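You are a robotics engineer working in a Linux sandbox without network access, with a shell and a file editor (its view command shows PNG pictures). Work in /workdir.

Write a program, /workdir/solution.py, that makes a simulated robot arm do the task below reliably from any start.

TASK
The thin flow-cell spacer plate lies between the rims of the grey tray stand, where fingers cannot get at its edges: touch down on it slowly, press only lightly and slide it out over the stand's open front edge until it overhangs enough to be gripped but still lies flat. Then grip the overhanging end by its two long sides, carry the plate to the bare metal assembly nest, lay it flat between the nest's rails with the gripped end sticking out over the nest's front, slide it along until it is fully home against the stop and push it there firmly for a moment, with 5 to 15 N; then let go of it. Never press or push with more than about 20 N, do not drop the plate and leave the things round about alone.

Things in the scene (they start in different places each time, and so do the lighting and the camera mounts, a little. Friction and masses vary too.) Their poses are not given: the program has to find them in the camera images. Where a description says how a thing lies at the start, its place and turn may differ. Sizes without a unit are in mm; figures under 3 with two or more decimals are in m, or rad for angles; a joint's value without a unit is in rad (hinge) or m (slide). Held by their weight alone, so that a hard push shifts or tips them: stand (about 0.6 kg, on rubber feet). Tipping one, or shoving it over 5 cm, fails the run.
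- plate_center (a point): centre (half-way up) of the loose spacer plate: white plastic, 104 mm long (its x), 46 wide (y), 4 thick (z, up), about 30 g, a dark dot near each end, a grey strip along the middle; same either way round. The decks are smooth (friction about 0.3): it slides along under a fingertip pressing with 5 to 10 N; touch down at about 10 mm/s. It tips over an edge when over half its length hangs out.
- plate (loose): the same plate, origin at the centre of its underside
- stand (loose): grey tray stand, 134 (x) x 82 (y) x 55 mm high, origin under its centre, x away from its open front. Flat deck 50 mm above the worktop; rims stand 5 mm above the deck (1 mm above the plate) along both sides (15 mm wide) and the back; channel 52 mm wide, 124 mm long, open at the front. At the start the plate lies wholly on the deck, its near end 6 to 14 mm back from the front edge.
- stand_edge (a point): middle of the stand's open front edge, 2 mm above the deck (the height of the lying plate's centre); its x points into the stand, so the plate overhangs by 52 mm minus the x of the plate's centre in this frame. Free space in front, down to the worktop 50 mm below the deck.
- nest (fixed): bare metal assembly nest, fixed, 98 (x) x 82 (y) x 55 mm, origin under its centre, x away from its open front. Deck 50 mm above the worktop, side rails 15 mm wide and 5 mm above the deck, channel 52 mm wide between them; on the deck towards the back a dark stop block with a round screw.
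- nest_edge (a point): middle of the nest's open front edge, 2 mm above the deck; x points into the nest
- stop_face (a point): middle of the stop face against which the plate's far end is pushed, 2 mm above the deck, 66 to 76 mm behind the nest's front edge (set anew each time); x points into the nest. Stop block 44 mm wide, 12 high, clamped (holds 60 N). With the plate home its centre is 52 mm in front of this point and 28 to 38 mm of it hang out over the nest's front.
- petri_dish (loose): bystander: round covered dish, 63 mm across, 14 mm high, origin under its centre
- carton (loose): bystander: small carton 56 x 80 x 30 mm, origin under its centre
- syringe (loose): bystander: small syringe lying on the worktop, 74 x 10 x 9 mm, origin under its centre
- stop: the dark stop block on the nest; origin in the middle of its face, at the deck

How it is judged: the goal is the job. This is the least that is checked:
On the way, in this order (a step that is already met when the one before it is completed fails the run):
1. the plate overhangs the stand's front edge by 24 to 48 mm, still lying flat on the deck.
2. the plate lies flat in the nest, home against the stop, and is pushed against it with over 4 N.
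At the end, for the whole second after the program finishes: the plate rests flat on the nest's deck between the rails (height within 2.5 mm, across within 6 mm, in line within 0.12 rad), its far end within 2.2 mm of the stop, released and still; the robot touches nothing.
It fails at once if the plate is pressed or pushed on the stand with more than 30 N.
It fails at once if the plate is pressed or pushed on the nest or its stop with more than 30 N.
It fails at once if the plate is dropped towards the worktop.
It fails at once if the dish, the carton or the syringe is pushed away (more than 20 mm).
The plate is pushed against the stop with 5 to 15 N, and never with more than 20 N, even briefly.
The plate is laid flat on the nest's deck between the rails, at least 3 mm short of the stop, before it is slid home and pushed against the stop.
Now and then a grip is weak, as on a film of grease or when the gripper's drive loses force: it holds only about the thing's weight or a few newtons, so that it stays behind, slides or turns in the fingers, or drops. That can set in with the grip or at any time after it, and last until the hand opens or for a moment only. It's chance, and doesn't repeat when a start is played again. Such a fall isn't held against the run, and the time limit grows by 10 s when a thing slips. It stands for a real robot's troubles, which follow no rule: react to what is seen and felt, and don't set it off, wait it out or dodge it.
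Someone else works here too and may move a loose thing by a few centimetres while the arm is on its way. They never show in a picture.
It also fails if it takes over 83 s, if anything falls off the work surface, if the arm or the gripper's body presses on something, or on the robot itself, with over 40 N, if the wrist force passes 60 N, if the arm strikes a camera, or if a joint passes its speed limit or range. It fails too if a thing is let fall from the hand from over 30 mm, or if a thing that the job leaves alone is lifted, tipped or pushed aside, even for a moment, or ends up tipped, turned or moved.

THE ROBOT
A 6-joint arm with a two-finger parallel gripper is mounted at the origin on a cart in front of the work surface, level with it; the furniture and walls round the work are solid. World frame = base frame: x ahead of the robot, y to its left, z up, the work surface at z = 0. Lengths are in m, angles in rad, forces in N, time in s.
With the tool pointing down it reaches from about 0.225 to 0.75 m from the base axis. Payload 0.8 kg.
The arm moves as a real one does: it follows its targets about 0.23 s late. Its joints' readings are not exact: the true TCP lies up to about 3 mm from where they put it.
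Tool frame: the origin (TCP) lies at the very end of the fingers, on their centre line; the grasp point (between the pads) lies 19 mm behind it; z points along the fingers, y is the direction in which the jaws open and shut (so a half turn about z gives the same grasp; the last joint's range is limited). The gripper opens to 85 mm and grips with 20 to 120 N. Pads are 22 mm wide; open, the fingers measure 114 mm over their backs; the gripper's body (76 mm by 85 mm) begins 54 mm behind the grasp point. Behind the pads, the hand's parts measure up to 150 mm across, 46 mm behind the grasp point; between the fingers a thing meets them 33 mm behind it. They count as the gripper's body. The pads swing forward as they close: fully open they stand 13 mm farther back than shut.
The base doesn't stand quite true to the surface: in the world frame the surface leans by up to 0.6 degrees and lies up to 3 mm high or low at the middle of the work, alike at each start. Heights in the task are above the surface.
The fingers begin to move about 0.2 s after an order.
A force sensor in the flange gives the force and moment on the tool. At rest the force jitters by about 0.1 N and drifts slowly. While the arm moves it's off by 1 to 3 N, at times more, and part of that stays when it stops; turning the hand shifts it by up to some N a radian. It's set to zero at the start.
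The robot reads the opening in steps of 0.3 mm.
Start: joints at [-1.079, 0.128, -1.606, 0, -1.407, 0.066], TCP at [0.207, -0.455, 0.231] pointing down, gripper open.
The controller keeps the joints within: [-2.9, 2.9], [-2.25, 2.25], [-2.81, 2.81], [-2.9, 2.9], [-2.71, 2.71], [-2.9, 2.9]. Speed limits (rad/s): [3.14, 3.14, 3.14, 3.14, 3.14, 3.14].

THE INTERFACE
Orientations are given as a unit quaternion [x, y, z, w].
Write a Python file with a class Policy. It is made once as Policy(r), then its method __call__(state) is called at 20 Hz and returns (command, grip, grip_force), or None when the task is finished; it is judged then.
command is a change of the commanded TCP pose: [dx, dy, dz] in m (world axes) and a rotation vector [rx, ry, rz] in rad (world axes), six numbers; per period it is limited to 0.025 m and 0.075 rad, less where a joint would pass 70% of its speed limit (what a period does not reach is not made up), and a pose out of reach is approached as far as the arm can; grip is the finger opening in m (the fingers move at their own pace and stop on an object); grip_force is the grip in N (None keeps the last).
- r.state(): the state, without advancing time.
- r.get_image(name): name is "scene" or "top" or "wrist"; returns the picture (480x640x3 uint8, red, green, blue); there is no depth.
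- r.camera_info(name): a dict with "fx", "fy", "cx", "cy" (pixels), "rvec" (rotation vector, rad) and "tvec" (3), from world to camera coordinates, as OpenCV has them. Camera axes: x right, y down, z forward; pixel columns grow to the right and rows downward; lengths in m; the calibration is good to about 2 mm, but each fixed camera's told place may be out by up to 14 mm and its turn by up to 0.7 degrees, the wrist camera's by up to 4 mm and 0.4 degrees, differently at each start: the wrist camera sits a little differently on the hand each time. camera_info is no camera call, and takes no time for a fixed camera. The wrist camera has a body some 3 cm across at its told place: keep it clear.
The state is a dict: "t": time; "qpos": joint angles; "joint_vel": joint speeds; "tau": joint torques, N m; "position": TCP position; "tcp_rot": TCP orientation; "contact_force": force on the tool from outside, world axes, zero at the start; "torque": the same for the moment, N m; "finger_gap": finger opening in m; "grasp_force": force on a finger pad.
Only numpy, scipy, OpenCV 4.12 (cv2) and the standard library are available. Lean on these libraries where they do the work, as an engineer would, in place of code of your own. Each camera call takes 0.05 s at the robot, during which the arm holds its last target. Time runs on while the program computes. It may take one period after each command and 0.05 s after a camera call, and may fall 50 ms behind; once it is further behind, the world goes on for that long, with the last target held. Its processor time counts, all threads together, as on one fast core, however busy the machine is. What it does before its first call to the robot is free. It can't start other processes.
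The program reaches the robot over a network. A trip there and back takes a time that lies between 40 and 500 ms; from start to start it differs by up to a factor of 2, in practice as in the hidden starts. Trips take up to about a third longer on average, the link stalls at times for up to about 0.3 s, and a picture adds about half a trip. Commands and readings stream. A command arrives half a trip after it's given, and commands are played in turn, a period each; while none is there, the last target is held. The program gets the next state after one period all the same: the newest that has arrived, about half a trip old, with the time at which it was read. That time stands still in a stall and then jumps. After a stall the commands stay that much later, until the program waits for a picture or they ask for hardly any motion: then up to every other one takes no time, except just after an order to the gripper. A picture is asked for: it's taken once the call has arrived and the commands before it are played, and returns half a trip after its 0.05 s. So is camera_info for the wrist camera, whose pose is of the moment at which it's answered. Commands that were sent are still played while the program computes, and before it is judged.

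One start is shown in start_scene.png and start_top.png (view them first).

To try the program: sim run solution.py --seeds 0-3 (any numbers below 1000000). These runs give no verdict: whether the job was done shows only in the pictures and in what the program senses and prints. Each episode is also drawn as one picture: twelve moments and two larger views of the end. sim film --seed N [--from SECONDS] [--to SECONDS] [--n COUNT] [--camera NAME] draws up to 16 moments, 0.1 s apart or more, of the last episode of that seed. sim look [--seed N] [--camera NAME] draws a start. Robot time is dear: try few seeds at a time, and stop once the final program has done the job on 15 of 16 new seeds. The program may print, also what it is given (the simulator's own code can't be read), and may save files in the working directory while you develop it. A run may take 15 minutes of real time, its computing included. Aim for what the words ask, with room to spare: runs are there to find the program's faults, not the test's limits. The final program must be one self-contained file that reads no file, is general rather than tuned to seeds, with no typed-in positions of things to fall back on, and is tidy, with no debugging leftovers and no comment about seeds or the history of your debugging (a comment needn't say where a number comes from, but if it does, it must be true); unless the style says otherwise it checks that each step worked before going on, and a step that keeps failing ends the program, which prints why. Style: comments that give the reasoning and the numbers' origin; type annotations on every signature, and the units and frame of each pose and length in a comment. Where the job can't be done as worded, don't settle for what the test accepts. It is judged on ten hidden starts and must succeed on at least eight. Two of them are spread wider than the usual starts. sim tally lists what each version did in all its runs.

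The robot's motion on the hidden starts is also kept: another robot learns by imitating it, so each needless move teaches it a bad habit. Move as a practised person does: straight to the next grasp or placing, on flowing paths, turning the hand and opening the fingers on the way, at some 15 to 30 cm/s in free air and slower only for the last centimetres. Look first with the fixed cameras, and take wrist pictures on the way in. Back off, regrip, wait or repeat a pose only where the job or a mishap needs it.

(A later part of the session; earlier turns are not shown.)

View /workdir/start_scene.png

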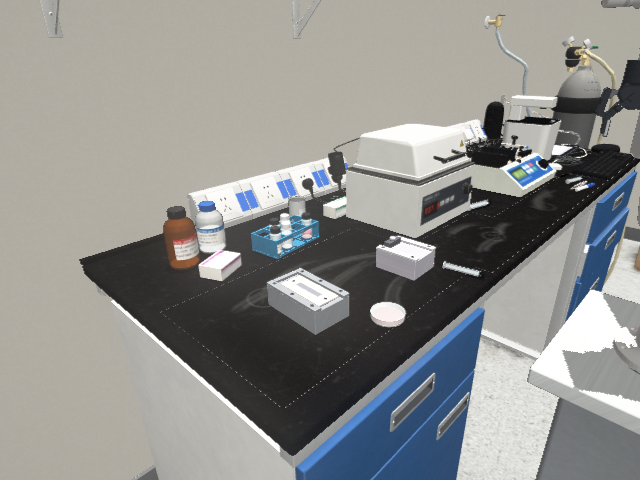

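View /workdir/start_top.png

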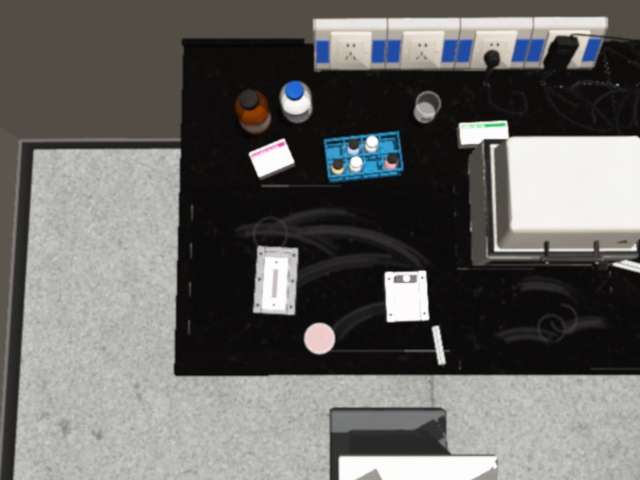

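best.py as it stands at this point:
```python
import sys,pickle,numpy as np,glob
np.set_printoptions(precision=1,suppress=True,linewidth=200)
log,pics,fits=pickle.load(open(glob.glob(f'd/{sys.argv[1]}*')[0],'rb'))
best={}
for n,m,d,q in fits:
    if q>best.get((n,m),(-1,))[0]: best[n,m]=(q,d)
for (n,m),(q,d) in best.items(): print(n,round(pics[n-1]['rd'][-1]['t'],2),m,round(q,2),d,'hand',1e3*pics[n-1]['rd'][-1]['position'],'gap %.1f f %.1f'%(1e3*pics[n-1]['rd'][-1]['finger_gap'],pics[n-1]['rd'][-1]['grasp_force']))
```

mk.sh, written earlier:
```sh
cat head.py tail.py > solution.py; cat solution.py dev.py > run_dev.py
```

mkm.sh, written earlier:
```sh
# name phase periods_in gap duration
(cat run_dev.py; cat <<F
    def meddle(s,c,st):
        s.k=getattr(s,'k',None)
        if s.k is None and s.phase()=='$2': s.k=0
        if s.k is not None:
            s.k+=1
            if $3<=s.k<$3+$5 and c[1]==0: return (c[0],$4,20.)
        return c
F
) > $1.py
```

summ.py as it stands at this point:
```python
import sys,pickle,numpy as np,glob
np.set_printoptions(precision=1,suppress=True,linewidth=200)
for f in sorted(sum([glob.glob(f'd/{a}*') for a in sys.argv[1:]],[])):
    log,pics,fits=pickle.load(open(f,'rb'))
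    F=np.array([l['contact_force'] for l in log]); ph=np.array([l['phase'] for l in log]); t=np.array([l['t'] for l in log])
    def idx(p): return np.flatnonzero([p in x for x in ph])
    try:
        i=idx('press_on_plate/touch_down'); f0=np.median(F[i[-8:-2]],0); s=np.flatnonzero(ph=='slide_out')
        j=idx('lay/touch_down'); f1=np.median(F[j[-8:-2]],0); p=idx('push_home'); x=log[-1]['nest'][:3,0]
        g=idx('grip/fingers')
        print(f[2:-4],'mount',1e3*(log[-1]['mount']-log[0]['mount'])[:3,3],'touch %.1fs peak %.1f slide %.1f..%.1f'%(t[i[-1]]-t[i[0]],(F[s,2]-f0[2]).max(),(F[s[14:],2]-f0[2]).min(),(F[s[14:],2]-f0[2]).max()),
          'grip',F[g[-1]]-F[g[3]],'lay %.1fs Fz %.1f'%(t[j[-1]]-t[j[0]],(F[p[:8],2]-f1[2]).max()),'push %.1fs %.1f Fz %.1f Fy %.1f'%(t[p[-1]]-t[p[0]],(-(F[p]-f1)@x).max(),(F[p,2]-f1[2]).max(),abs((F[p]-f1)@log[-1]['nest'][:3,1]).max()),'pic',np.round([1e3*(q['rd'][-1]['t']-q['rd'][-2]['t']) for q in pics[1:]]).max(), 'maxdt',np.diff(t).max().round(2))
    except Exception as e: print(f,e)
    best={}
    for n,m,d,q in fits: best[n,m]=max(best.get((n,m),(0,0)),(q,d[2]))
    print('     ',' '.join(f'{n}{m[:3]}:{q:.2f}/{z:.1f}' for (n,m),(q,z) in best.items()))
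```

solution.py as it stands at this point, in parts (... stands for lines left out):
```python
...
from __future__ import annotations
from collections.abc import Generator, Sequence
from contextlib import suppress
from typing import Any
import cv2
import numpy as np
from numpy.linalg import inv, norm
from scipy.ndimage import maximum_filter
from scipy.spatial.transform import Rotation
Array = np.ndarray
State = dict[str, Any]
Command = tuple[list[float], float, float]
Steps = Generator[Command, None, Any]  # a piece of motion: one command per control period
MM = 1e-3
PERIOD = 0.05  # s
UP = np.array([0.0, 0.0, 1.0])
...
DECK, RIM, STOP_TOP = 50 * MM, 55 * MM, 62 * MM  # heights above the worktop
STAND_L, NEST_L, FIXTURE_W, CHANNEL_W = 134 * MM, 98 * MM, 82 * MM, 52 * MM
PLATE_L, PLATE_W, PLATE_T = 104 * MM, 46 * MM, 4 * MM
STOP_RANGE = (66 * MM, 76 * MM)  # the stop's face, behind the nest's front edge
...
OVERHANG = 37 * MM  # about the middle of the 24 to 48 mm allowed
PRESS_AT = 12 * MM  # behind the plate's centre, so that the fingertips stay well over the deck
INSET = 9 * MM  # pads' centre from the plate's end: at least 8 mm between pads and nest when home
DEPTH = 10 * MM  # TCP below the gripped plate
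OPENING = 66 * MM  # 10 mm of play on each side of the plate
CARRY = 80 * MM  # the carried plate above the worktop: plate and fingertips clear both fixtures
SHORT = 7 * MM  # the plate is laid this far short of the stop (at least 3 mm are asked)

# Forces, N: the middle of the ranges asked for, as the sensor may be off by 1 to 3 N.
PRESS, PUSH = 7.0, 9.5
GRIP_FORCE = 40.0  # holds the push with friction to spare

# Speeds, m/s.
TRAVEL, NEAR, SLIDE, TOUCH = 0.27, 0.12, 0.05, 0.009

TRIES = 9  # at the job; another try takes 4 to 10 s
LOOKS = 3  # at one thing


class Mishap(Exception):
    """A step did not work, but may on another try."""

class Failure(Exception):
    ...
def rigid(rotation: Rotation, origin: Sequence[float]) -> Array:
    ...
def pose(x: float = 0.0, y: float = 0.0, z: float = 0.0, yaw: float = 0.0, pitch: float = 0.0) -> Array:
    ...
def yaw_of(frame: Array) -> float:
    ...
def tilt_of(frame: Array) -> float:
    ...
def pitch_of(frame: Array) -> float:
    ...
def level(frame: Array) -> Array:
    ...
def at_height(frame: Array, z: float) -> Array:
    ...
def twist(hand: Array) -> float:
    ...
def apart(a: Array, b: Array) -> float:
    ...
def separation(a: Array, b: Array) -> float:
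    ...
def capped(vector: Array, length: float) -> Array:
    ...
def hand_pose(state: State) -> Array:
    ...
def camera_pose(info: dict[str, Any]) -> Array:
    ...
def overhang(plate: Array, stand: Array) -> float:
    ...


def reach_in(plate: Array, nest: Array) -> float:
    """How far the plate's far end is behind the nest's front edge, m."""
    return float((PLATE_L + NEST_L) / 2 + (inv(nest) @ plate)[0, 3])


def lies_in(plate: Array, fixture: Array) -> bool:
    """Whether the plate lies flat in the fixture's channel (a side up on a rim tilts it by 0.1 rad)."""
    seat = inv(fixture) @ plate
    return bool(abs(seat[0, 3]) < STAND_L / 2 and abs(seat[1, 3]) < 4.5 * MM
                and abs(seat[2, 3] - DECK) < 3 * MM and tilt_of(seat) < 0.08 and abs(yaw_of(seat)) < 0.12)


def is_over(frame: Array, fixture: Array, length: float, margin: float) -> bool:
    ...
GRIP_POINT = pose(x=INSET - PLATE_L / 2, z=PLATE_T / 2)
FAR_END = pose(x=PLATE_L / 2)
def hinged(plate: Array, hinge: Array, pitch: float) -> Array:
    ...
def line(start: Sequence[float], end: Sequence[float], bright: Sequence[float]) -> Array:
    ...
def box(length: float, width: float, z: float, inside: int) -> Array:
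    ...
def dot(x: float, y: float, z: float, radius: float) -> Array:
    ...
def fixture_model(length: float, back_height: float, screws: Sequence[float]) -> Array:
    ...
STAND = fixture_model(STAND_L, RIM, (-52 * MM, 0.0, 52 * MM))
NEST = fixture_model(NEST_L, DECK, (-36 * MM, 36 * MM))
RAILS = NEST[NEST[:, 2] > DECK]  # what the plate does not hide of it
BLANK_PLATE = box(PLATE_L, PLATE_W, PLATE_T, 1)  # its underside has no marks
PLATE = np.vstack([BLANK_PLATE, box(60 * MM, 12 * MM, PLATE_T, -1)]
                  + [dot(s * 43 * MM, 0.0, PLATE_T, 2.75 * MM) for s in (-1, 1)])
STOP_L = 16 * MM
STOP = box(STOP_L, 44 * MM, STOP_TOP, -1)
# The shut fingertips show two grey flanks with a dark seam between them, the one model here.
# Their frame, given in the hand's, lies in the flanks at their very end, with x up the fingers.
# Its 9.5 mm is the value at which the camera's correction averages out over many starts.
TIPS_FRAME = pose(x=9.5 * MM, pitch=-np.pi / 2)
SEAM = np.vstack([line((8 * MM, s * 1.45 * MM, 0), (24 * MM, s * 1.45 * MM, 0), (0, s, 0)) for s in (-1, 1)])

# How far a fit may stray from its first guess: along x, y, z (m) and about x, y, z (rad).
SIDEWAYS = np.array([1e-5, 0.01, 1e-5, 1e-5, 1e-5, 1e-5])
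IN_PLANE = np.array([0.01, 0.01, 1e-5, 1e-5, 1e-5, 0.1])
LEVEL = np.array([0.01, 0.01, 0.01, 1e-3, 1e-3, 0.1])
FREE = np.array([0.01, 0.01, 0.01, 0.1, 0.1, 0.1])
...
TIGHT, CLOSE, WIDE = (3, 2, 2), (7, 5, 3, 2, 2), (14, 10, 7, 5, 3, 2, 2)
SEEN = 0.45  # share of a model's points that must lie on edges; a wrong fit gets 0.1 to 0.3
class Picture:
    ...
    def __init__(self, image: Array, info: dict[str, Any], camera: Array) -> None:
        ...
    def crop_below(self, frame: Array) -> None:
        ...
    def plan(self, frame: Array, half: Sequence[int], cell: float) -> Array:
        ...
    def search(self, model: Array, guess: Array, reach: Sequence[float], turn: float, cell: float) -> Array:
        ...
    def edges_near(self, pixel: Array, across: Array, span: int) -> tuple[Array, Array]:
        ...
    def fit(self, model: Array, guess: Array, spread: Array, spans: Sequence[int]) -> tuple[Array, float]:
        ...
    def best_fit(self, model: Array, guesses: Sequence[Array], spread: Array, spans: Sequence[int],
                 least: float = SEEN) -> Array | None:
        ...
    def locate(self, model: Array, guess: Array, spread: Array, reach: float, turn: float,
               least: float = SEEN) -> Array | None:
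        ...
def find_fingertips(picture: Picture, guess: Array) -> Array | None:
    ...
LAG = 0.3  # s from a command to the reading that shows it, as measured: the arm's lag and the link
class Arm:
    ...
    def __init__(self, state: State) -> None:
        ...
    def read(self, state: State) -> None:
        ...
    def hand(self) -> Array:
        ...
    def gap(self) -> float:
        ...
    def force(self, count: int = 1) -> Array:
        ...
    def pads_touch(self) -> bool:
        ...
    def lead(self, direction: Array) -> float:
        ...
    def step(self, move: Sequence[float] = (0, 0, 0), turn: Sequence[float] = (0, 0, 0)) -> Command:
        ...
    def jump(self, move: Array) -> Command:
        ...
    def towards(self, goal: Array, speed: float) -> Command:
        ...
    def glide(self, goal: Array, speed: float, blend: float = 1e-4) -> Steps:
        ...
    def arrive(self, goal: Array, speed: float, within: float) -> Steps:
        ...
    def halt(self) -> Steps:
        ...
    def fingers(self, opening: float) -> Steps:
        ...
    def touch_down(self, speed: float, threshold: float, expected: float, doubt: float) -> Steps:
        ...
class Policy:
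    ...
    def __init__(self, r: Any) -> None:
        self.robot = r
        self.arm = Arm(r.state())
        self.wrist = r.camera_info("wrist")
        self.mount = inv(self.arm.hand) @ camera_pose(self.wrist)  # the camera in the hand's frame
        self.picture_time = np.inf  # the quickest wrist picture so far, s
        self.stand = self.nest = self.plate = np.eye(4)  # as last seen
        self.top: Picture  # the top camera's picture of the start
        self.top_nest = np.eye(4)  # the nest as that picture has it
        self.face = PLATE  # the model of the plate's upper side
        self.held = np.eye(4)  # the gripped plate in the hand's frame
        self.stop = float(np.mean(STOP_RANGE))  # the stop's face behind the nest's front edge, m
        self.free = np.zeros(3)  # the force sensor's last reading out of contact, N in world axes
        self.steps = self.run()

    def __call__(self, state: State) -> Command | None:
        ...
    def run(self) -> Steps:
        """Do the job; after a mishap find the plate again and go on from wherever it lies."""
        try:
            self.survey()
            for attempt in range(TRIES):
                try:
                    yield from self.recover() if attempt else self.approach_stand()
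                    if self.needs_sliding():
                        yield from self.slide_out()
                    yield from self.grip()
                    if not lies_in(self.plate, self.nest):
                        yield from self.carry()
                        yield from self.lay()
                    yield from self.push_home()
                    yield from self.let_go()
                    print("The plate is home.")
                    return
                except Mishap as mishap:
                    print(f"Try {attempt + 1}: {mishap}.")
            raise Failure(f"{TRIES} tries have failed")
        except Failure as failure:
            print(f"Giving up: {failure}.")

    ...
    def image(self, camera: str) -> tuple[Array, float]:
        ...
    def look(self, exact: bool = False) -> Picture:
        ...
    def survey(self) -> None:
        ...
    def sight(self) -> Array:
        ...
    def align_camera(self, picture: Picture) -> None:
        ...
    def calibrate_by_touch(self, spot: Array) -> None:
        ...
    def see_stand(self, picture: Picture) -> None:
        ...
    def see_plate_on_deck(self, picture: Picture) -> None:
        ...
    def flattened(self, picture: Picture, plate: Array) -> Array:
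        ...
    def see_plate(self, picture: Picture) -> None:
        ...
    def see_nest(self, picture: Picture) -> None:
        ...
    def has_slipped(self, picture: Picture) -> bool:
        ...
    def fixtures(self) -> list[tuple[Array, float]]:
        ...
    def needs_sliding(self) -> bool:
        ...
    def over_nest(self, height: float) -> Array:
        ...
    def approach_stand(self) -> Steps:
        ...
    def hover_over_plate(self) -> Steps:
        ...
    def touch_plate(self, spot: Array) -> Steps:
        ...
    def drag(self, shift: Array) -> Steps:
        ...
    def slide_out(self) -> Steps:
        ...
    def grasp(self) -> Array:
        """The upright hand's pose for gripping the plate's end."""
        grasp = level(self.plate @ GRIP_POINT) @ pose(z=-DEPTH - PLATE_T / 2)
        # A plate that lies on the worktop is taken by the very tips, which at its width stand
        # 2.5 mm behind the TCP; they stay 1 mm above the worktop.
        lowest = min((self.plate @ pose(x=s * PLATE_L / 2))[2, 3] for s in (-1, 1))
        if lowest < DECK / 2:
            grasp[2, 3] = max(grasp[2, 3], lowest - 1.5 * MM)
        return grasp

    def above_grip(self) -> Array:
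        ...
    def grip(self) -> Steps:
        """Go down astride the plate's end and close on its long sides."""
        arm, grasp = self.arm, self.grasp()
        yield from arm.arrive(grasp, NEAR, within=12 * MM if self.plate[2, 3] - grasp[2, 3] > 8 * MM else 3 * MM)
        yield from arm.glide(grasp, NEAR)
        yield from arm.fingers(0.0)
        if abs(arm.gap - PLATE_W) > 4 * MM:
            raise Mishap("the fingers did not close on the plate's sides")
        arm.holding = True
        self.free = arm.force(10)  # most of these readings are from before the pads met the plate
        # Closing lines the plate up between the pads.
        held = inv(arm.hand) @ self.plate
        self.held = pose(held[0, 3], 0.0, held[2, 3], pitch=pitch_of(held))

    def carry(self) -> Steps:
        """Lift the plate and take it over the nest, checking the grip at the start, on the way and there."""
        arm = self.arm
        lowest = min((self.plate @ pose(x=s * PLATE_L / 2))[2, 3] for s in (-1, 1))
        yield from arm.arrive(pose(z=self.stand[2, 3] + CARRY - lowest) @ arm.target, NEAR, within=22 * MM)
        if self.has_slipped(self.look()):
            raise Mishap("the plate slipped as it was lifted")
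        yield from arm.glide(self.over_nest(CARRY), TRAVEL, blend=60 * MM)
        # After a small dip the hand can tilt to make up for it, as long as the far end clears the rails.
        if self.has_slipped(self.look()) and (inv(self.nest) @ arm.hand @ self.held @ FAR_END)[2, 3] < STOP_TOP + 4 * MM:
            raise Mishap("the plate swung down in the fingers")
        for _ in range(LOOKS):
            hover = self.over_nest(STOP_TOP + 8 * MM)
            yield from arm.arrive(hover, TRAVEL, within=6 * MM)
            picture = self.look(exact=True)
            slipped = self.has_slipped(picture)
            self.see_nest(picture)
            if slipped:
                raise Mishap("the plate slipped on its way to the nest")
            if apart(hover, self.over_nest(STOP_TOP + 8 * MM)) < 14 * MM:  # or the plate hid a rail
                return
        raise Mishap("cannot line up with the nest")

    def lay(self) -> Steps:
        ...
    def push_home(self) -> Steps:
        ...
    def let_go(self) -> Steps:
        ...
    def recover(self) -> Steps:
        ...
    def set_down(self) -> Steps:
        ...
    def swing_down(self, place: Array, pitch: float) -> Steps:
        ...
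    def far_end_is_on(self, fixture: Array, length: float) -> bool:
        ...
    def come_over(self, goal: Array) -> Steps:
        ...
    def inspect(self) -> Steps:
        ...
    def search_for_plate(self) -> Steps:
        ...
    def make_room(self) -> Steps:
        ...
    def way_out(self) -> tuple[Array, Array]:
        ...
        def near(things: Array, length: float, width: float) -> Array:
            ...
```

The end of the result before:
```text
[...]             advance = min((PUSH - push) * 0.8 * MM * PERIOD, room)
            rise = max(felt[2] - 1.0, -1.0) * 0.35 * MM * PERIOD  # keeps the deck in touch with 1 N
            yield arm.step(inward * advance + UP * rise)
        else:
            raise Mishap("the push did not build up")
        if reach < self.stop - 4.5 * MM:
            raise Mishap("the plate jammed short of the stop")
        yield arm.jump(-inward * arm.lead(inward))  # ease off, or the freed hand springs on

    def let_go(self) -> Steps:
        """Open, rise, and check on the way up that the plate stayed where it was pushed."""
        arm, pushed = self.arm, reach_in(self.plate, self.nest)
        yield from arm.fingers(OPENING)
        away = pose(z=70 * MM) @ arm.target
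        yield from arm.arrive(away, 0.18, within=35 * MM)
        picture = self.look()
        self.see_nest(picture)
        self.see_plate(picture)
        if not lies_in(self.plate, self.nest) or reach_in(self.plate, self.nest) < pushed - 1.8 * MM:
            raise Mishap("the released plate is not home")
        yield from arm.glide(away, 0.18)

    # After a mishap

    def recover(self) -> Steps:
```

```bash
cd /workdir; python3 - <<'E'
def sub(s,a,b):
    assert s.count(a)==1,(s.count(a),a); return s.replace(a,b)
h=open('head.py').read(); t=open('tail.py').read()
t=sub(t,"yield from self.recover() if attempt else self.approach_stand()","yield from (self.recover() if attempt else self.approach_stand())")
t=sub(t,"the quickest wrist picture so far","the quickest picture so far")
t=t.replace('''        lowest = min((self.plate @ pose(x=s * PLATE_L / 2))[2, 3] for s in (-1, 1))
''','')
t=sub(t,'''        if lowest < DECK / 2:
            grasp[2, 3] = max(grasp[2, 3], lowest - 1.5 * MM)''','''        if low_end(self.plate) < DECK / 2:
            grasp[2, 3] = max(grasp[2, 3], low_end(self.plate) - 1.5 * MM)''')
t=sub(t,'''        yield from arm.arrive(pose(z=self.stand[2, 3] + CARRY - lowest) @ arm.target, NEAR, within=22 * MM)
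''','''        lifted = pose(z=self.stand[2, 3] + CARRY - low_end(self.plate)) @ arm.target
        yield from arm.arrive(lifted, NEAR, within=22 * MM)
''')
t=sub(t,"(inv(self.nest) @ arm.hand @ self.held @ FAR_END)[2, 3] < STOP_TOP + 4 * MM","low_end(inv(self.nest) @ arm.hand @ self.held) < STOP_TOP + 4 * MM")
t=sub(t,"as long as the far end clears the rails","as long as the plate clears the nest")
t=sub(t,'''        yield from arm.arrive(grasp, NEAR, within=12 * MM if self.plate[2, 3] - grasp[2, 3] > 8 * MM else 3 * MM)
''','''        yield from arm.arrive(self.above_grip(), NEAR, within=12 * MM)  # no move, unless the plate was elsewhere
        # The fingers are ordered early, as they are slow to start; but a grip by the tips needs its full depth.
        deep = (self.plate - grasp)[2, 3] > 0.8 * DEPTH
        yield from arm.arrive(grasp, NEAR, within=12 * MM if deep else 3 * MM)
''')
t=sub(t,"  # or the plate hid a rail","  # further off, the plate hides a rail")
h=sub(h,'''def lies_in(''','''def low_end(plate: Array) -> float:
    """Height of the plate's lower end, m."""
    return float(plate[2, 3] - abs(plate[2, 0]) * PLATE_L / 2)


def lies_in(''')
h=sub(h,'''# Forces, N: the middle of the ranges asked for, as the sensor may be off by 1 to 3 N.
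PRESS, PUSH = 7.0, 9.5
''','''# Forces, N.
PRESS, PUSH = 7.0, 9.5  # near the middle of the ranges asked for, as the sensor may be off by 1 to 3 N
''')
h=sub(h,"# Speeds, m/s.","# Speeds, m/s: in free air, near things, dragging the plate, and touching down on it.")
h=sub(h,"another try takes 4 to 10 s","a regrip takes about 4 s, fetching a fallen plate 8 to 16 s")
h=sub(h,"""# Its 9.5 mm is the value at which the camera's correction averages out over many starts.
""","""# The flanks appear about 9.5 mm from the fingers' centre line.
""")
open('head.py','w').write(h); open('tail.py','w').write(t)
s=open('summ.py').read().replace("press_on_plate/touch_down","touch_plate/touch_down").replace("ph=='slide_out'","ph=='slide_out/drag'"); open('summ.py','w').write(s)
E
sh mk.sh; awk 'length>120{print FILENAME": "FNR}' solution.py; sh mkm.sh m_swing carry/glide 4 0.04597 28; sim run m_swing.py --seeds 19; sim run run_dev.py --seeds 30-35; python3 summ.py r029 r03 2>/dev/null; python3 best.py r028 | tail -7
```

```text
seed 19: ran (23.68 s, 1.57 s of it while the program computed)
  peaks (forces smoothed over 0.04 s; joint_speed as a share of its limit): {'wrist_N': 27.45, 'joint_speed': 0.2}
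  printed:
    Try 1: the plate swung down in the fingers.
    Try 2: the hand ran into something.
    Try 3: the wrist camera does not show the nest.
    Try 4: the wrist camera does not show the nest.
    Try 5: the wrist camera does not show the nest.
    Try 6: the wrist camera does not show the nest.
    Try 7: the wrist camera does not show the nest.
    Try 8: the wrist camera does not show the nest.
    Try 9: the wrist camera does not show the nest.
    Giving up: 9 tries have failed.
    d/r028_17110.pkl
seed 19 drawn, picture: /workdir/pics/film_29_19.png
1 run
seed 30: ran (17.31 s, 0.32 s of it while the program computed)
  peaks (forces smoothed over 0.04 s; joint_speed as a share of its limit): {'wrist_N': 12.88, 'joint_speed': 0.27}
  printed:
    The plate is home.
    d/r029_45385.pkl
seed 31: ran (21.17 s, 0.38 s of it while the program computed)
  peaks (forces smoothed over 0.04 s; joint_speed as a share of its limit): {'wrist_N': 12.41, 'joint_speed': 0.22}
  printed:
    Try 1: the plate slipped as it was lifted.
    The plate is home.
    d/r029_45321.pkl
seed 32: ran (18.67 s, 0.37 s of it while the program computed)
  peaks (forces smoothed over 0.04 s; joint_speed as a share of its limit): {'wrist_N': 11.7, 'joint_speed': 0.23}
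  printed:
    The plate is home.
    d/r029_45360.pkl
seed 33: ran (17.21 s, 0.27 s of it while the program computed)
  peaks (forces smoothed over 0.04 s; joint_speed as a share of its limit): {'wrist_N': 11.85, 'joint_speed': 0.23}
  printed:
    The plate is home.
    d/r029_45307.pkl
seed 34: ran (19.21 s, 0.28 s of it while the program computed)
  peaks (forces smoothed over 0.04 s; joint_speed as a share of its limit): {'wrist_N': 13.16, 'joint_speed': 0.24}
  printed:
    The plate is home.
    d/r032_62730.pkl
seed 35: ran (18.18 s, 0.33 s of it while the program computed)
  peaks (forces smoothed over 0.04 s; joint_speed as a share of its limit): {'wrist_N': 12.99, 'joint_speed': 0.19}
  printed:
    The plate is home.
    d/r033_64772.pkl
seed 30 drawn, picture: /workdir/pics/film_35_30.png
seed 31 drawn, picture: /workdir/pics/film_35_31.png
seed 32 drawn, picture: /workdir/pics/film_35_32.png
seed 33 drawn, picture: /workdir/pics/film_35_33.png
seed 34 drawn, picture: /workdir/pics/film_35_34.png
seed 35 drawn, picture: /workdir/pics/film_35_35.png
6 run
r029_45307 mount [-2.9 -0.3  2.8] touch 1.0s peak 8.7 slide 4.7..6.3 grip [-1.2  0.2  2.9] lay 1.0s Fz 3.3 push 2.1s 9.9 Fz 6.1 Fy 2.3 pic 133.0 maxdt 0.38
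      1sta:0.96/0.0 1nes:0.73/0.0 1sto:0.77/0.0 2sea:0.69/141.2 2sta:0.88/3.8 3sta:0.89/2.9 3pla:1.00/52.9 4sta:0.66/4.7 4pla:1.00/54.9 5pla:0.90/66.7 6pla:0.90/86.1 7pla:0.86/74.5 7nes:0.91/3.5 8nes:0.95/4.9 8pla:1.00/55.2
r029_45321 mount [-1.8  2.6  0.8] touch 1.2s peak 8.0 slide 4.2..5.4 grip [-0.  -0.2  2.1] lay 1.0s Fz 4.3 push 2.0s 11.1 Fz 7.4 Fy 1.1 pic 275.0 maxdt 0.4
      1sta:0.77/0.0 1nes:0.83/0.0 1sto:0.82/0.0 2sea:0.94/140.9 2sta:0.93/4.3 3sta:0.85/4.7 3pla:0.80/54.7 4sta:0.64/4.0 4pla:1.00/53.4 5pla:0.89/72.7 6pla:0.90/75.6 7pla:0.99/54.4 7sta:0.66/4.1 8pla:0.88/71.4 9pla:0.88/84.9 10pla:0.72/74.4 10nes:0.86/2.8 11nes:0.91/3.0 11pla:0.79/52.9
r029_45360 mount [ 1.1 -0.7  0.9] touch 1.0s peak 10.3 slide 5.7..7.0 grip [-0.7 -0.2  2.5] lay 1.1s Fz 4.9 push 2.2s 10.5 Fz 5.5 Fy 1.4 pic 200.0 maxdt 0.48
      1sta:1.00/0.0 1nes:0.58/0.0 1sto:0.92/0.0 2sea:1.00/135.7 2sta:0.88/2.7 3sta:0.89/2.8 3pla:0.90/52.8 4sta:0.66/4.9 4pla:0.92/54.7 5pla:0.84/71.9 6pla:0.87/85.4 7pla:0.61/74.3 7nes:0.88/3.9 8nes:0.92/5.3 8pla:0.76/55.6
r029_45385 mount [ 2.8 -0.2  3.4] touch 0.8s peak 9.8 slide 4.8..6.3 grip [-1.  -0.2  2.8] lay 0.9s Fz 4.3 push 2.1s 10.7 Fz 8.3 Fy 0.9 pic 158.0 maxdt 0.43
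      1sta:0.99/0.0 1nes:1.00/0.0 1sto:0.75/0.0 2sea:1.00/140.9 2sta:0.86/-0.2 3sta:0.92/-0.4 3pla:1.00/49.6 4sta:0.71/3.9 4pla:0.91/54.1 5pla:0.88/65.6 6pla:0.87/84.9 7pla:0.91/74.1 7nes:0.83/4.0 8nes:0.93/5.3 8pla:0.92/55.6
r032_62730 mount [ 3.  -2.   1.5] touch 1.0s peak 8.9 slide 5.3..7.2 grip [-1.4 -0.2  3.5] lay 1.1s Fz 4.1 push 2.4s 11.6 Fz 7.9 Fy 0.6 pic 300.0 maxdt 0.42
      1sta:0.99/0.0 1nes:0.78/0.0 1sto:0.92/0.0 2sea:1.00/140.3 2sta:0.91/1.5 3sta:0.85/1.1 3pla:0.74/51.1 4sta:0.67/3.8 4pla:1.00/53.9 5pla:0.91/70.5 6pla:0.91/84.6 7pla:0.78/74.3 7nes:0.88/4.5 8nes:0.98/6.6 8pla:0.91/56.6
r033_64772 mount [3.4 0.4 4.4] touch 0.7s peak 9.9 slide 4.8..6.8 grip [-0.7 -0.6  3.1] lay 1.0s Fz 3.1 push 2.2s 11.2 Fz 6.7 Fy 1.8 pic 183.0 maxdt 0.41
      1sta:1.00/0.0 1nes:0.78/0.0 1sto:0.77/0.0 2sea:1.00/135.8 2sta:0.95/-0.3 3sta:0.89/-0.4 3pla:0.99/49.6 4sta:0.72/4.8 4pla:0.93/54.8 5pla:0.89/66.7 6pla:0.91/86.2 7pla:0.85/74.5 7nes:0.89/3.0 8nes:0.94/3.8 8pla:0.90/53.4
19 21.33 nest 0.38 [576.1 411.9   3.   -2.5   0.    0. ] hand [532.5 407.8 172. ] gap 44.2 f 47.3
20 21.6 plate 0.36 [ 505.8  404.8  160.6 -171.1   46.5 -173.4] hand [532.9 408.  172.6] gap 44.2 f 47.3
21 21.79 plate 0.35 [ 505.2  404.6  160.  -171.1   46.6 -173.3] hand [532.9 407.9 173.1] gap 44.2 f 47.3
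21 21.79 nest 0.41 [576.6 411.8   4.9  -2.5   0.    0. ] hand [532.9 407.9 173.1] gap 44.2 f 47.3
22 22.05 plate 0.35 [ 505.3  404.2  160.4 -171.1   46.5 -173.4] hand [532.6 407.5 172.8] gap 44.2 f 47.3
23 22.24 plate 0.35 [ 505.3  404.1  160.5 -171.1   46.5 -173.4] hand [532.8 407.4 173. ] gap 44.2 f 47.3
23 22.24 nest 0.38 [563.  409.9   3.3   1.5  -0.    0. ] hand [532.8 407.4 173. ] gap 44.2 f 47.3
```

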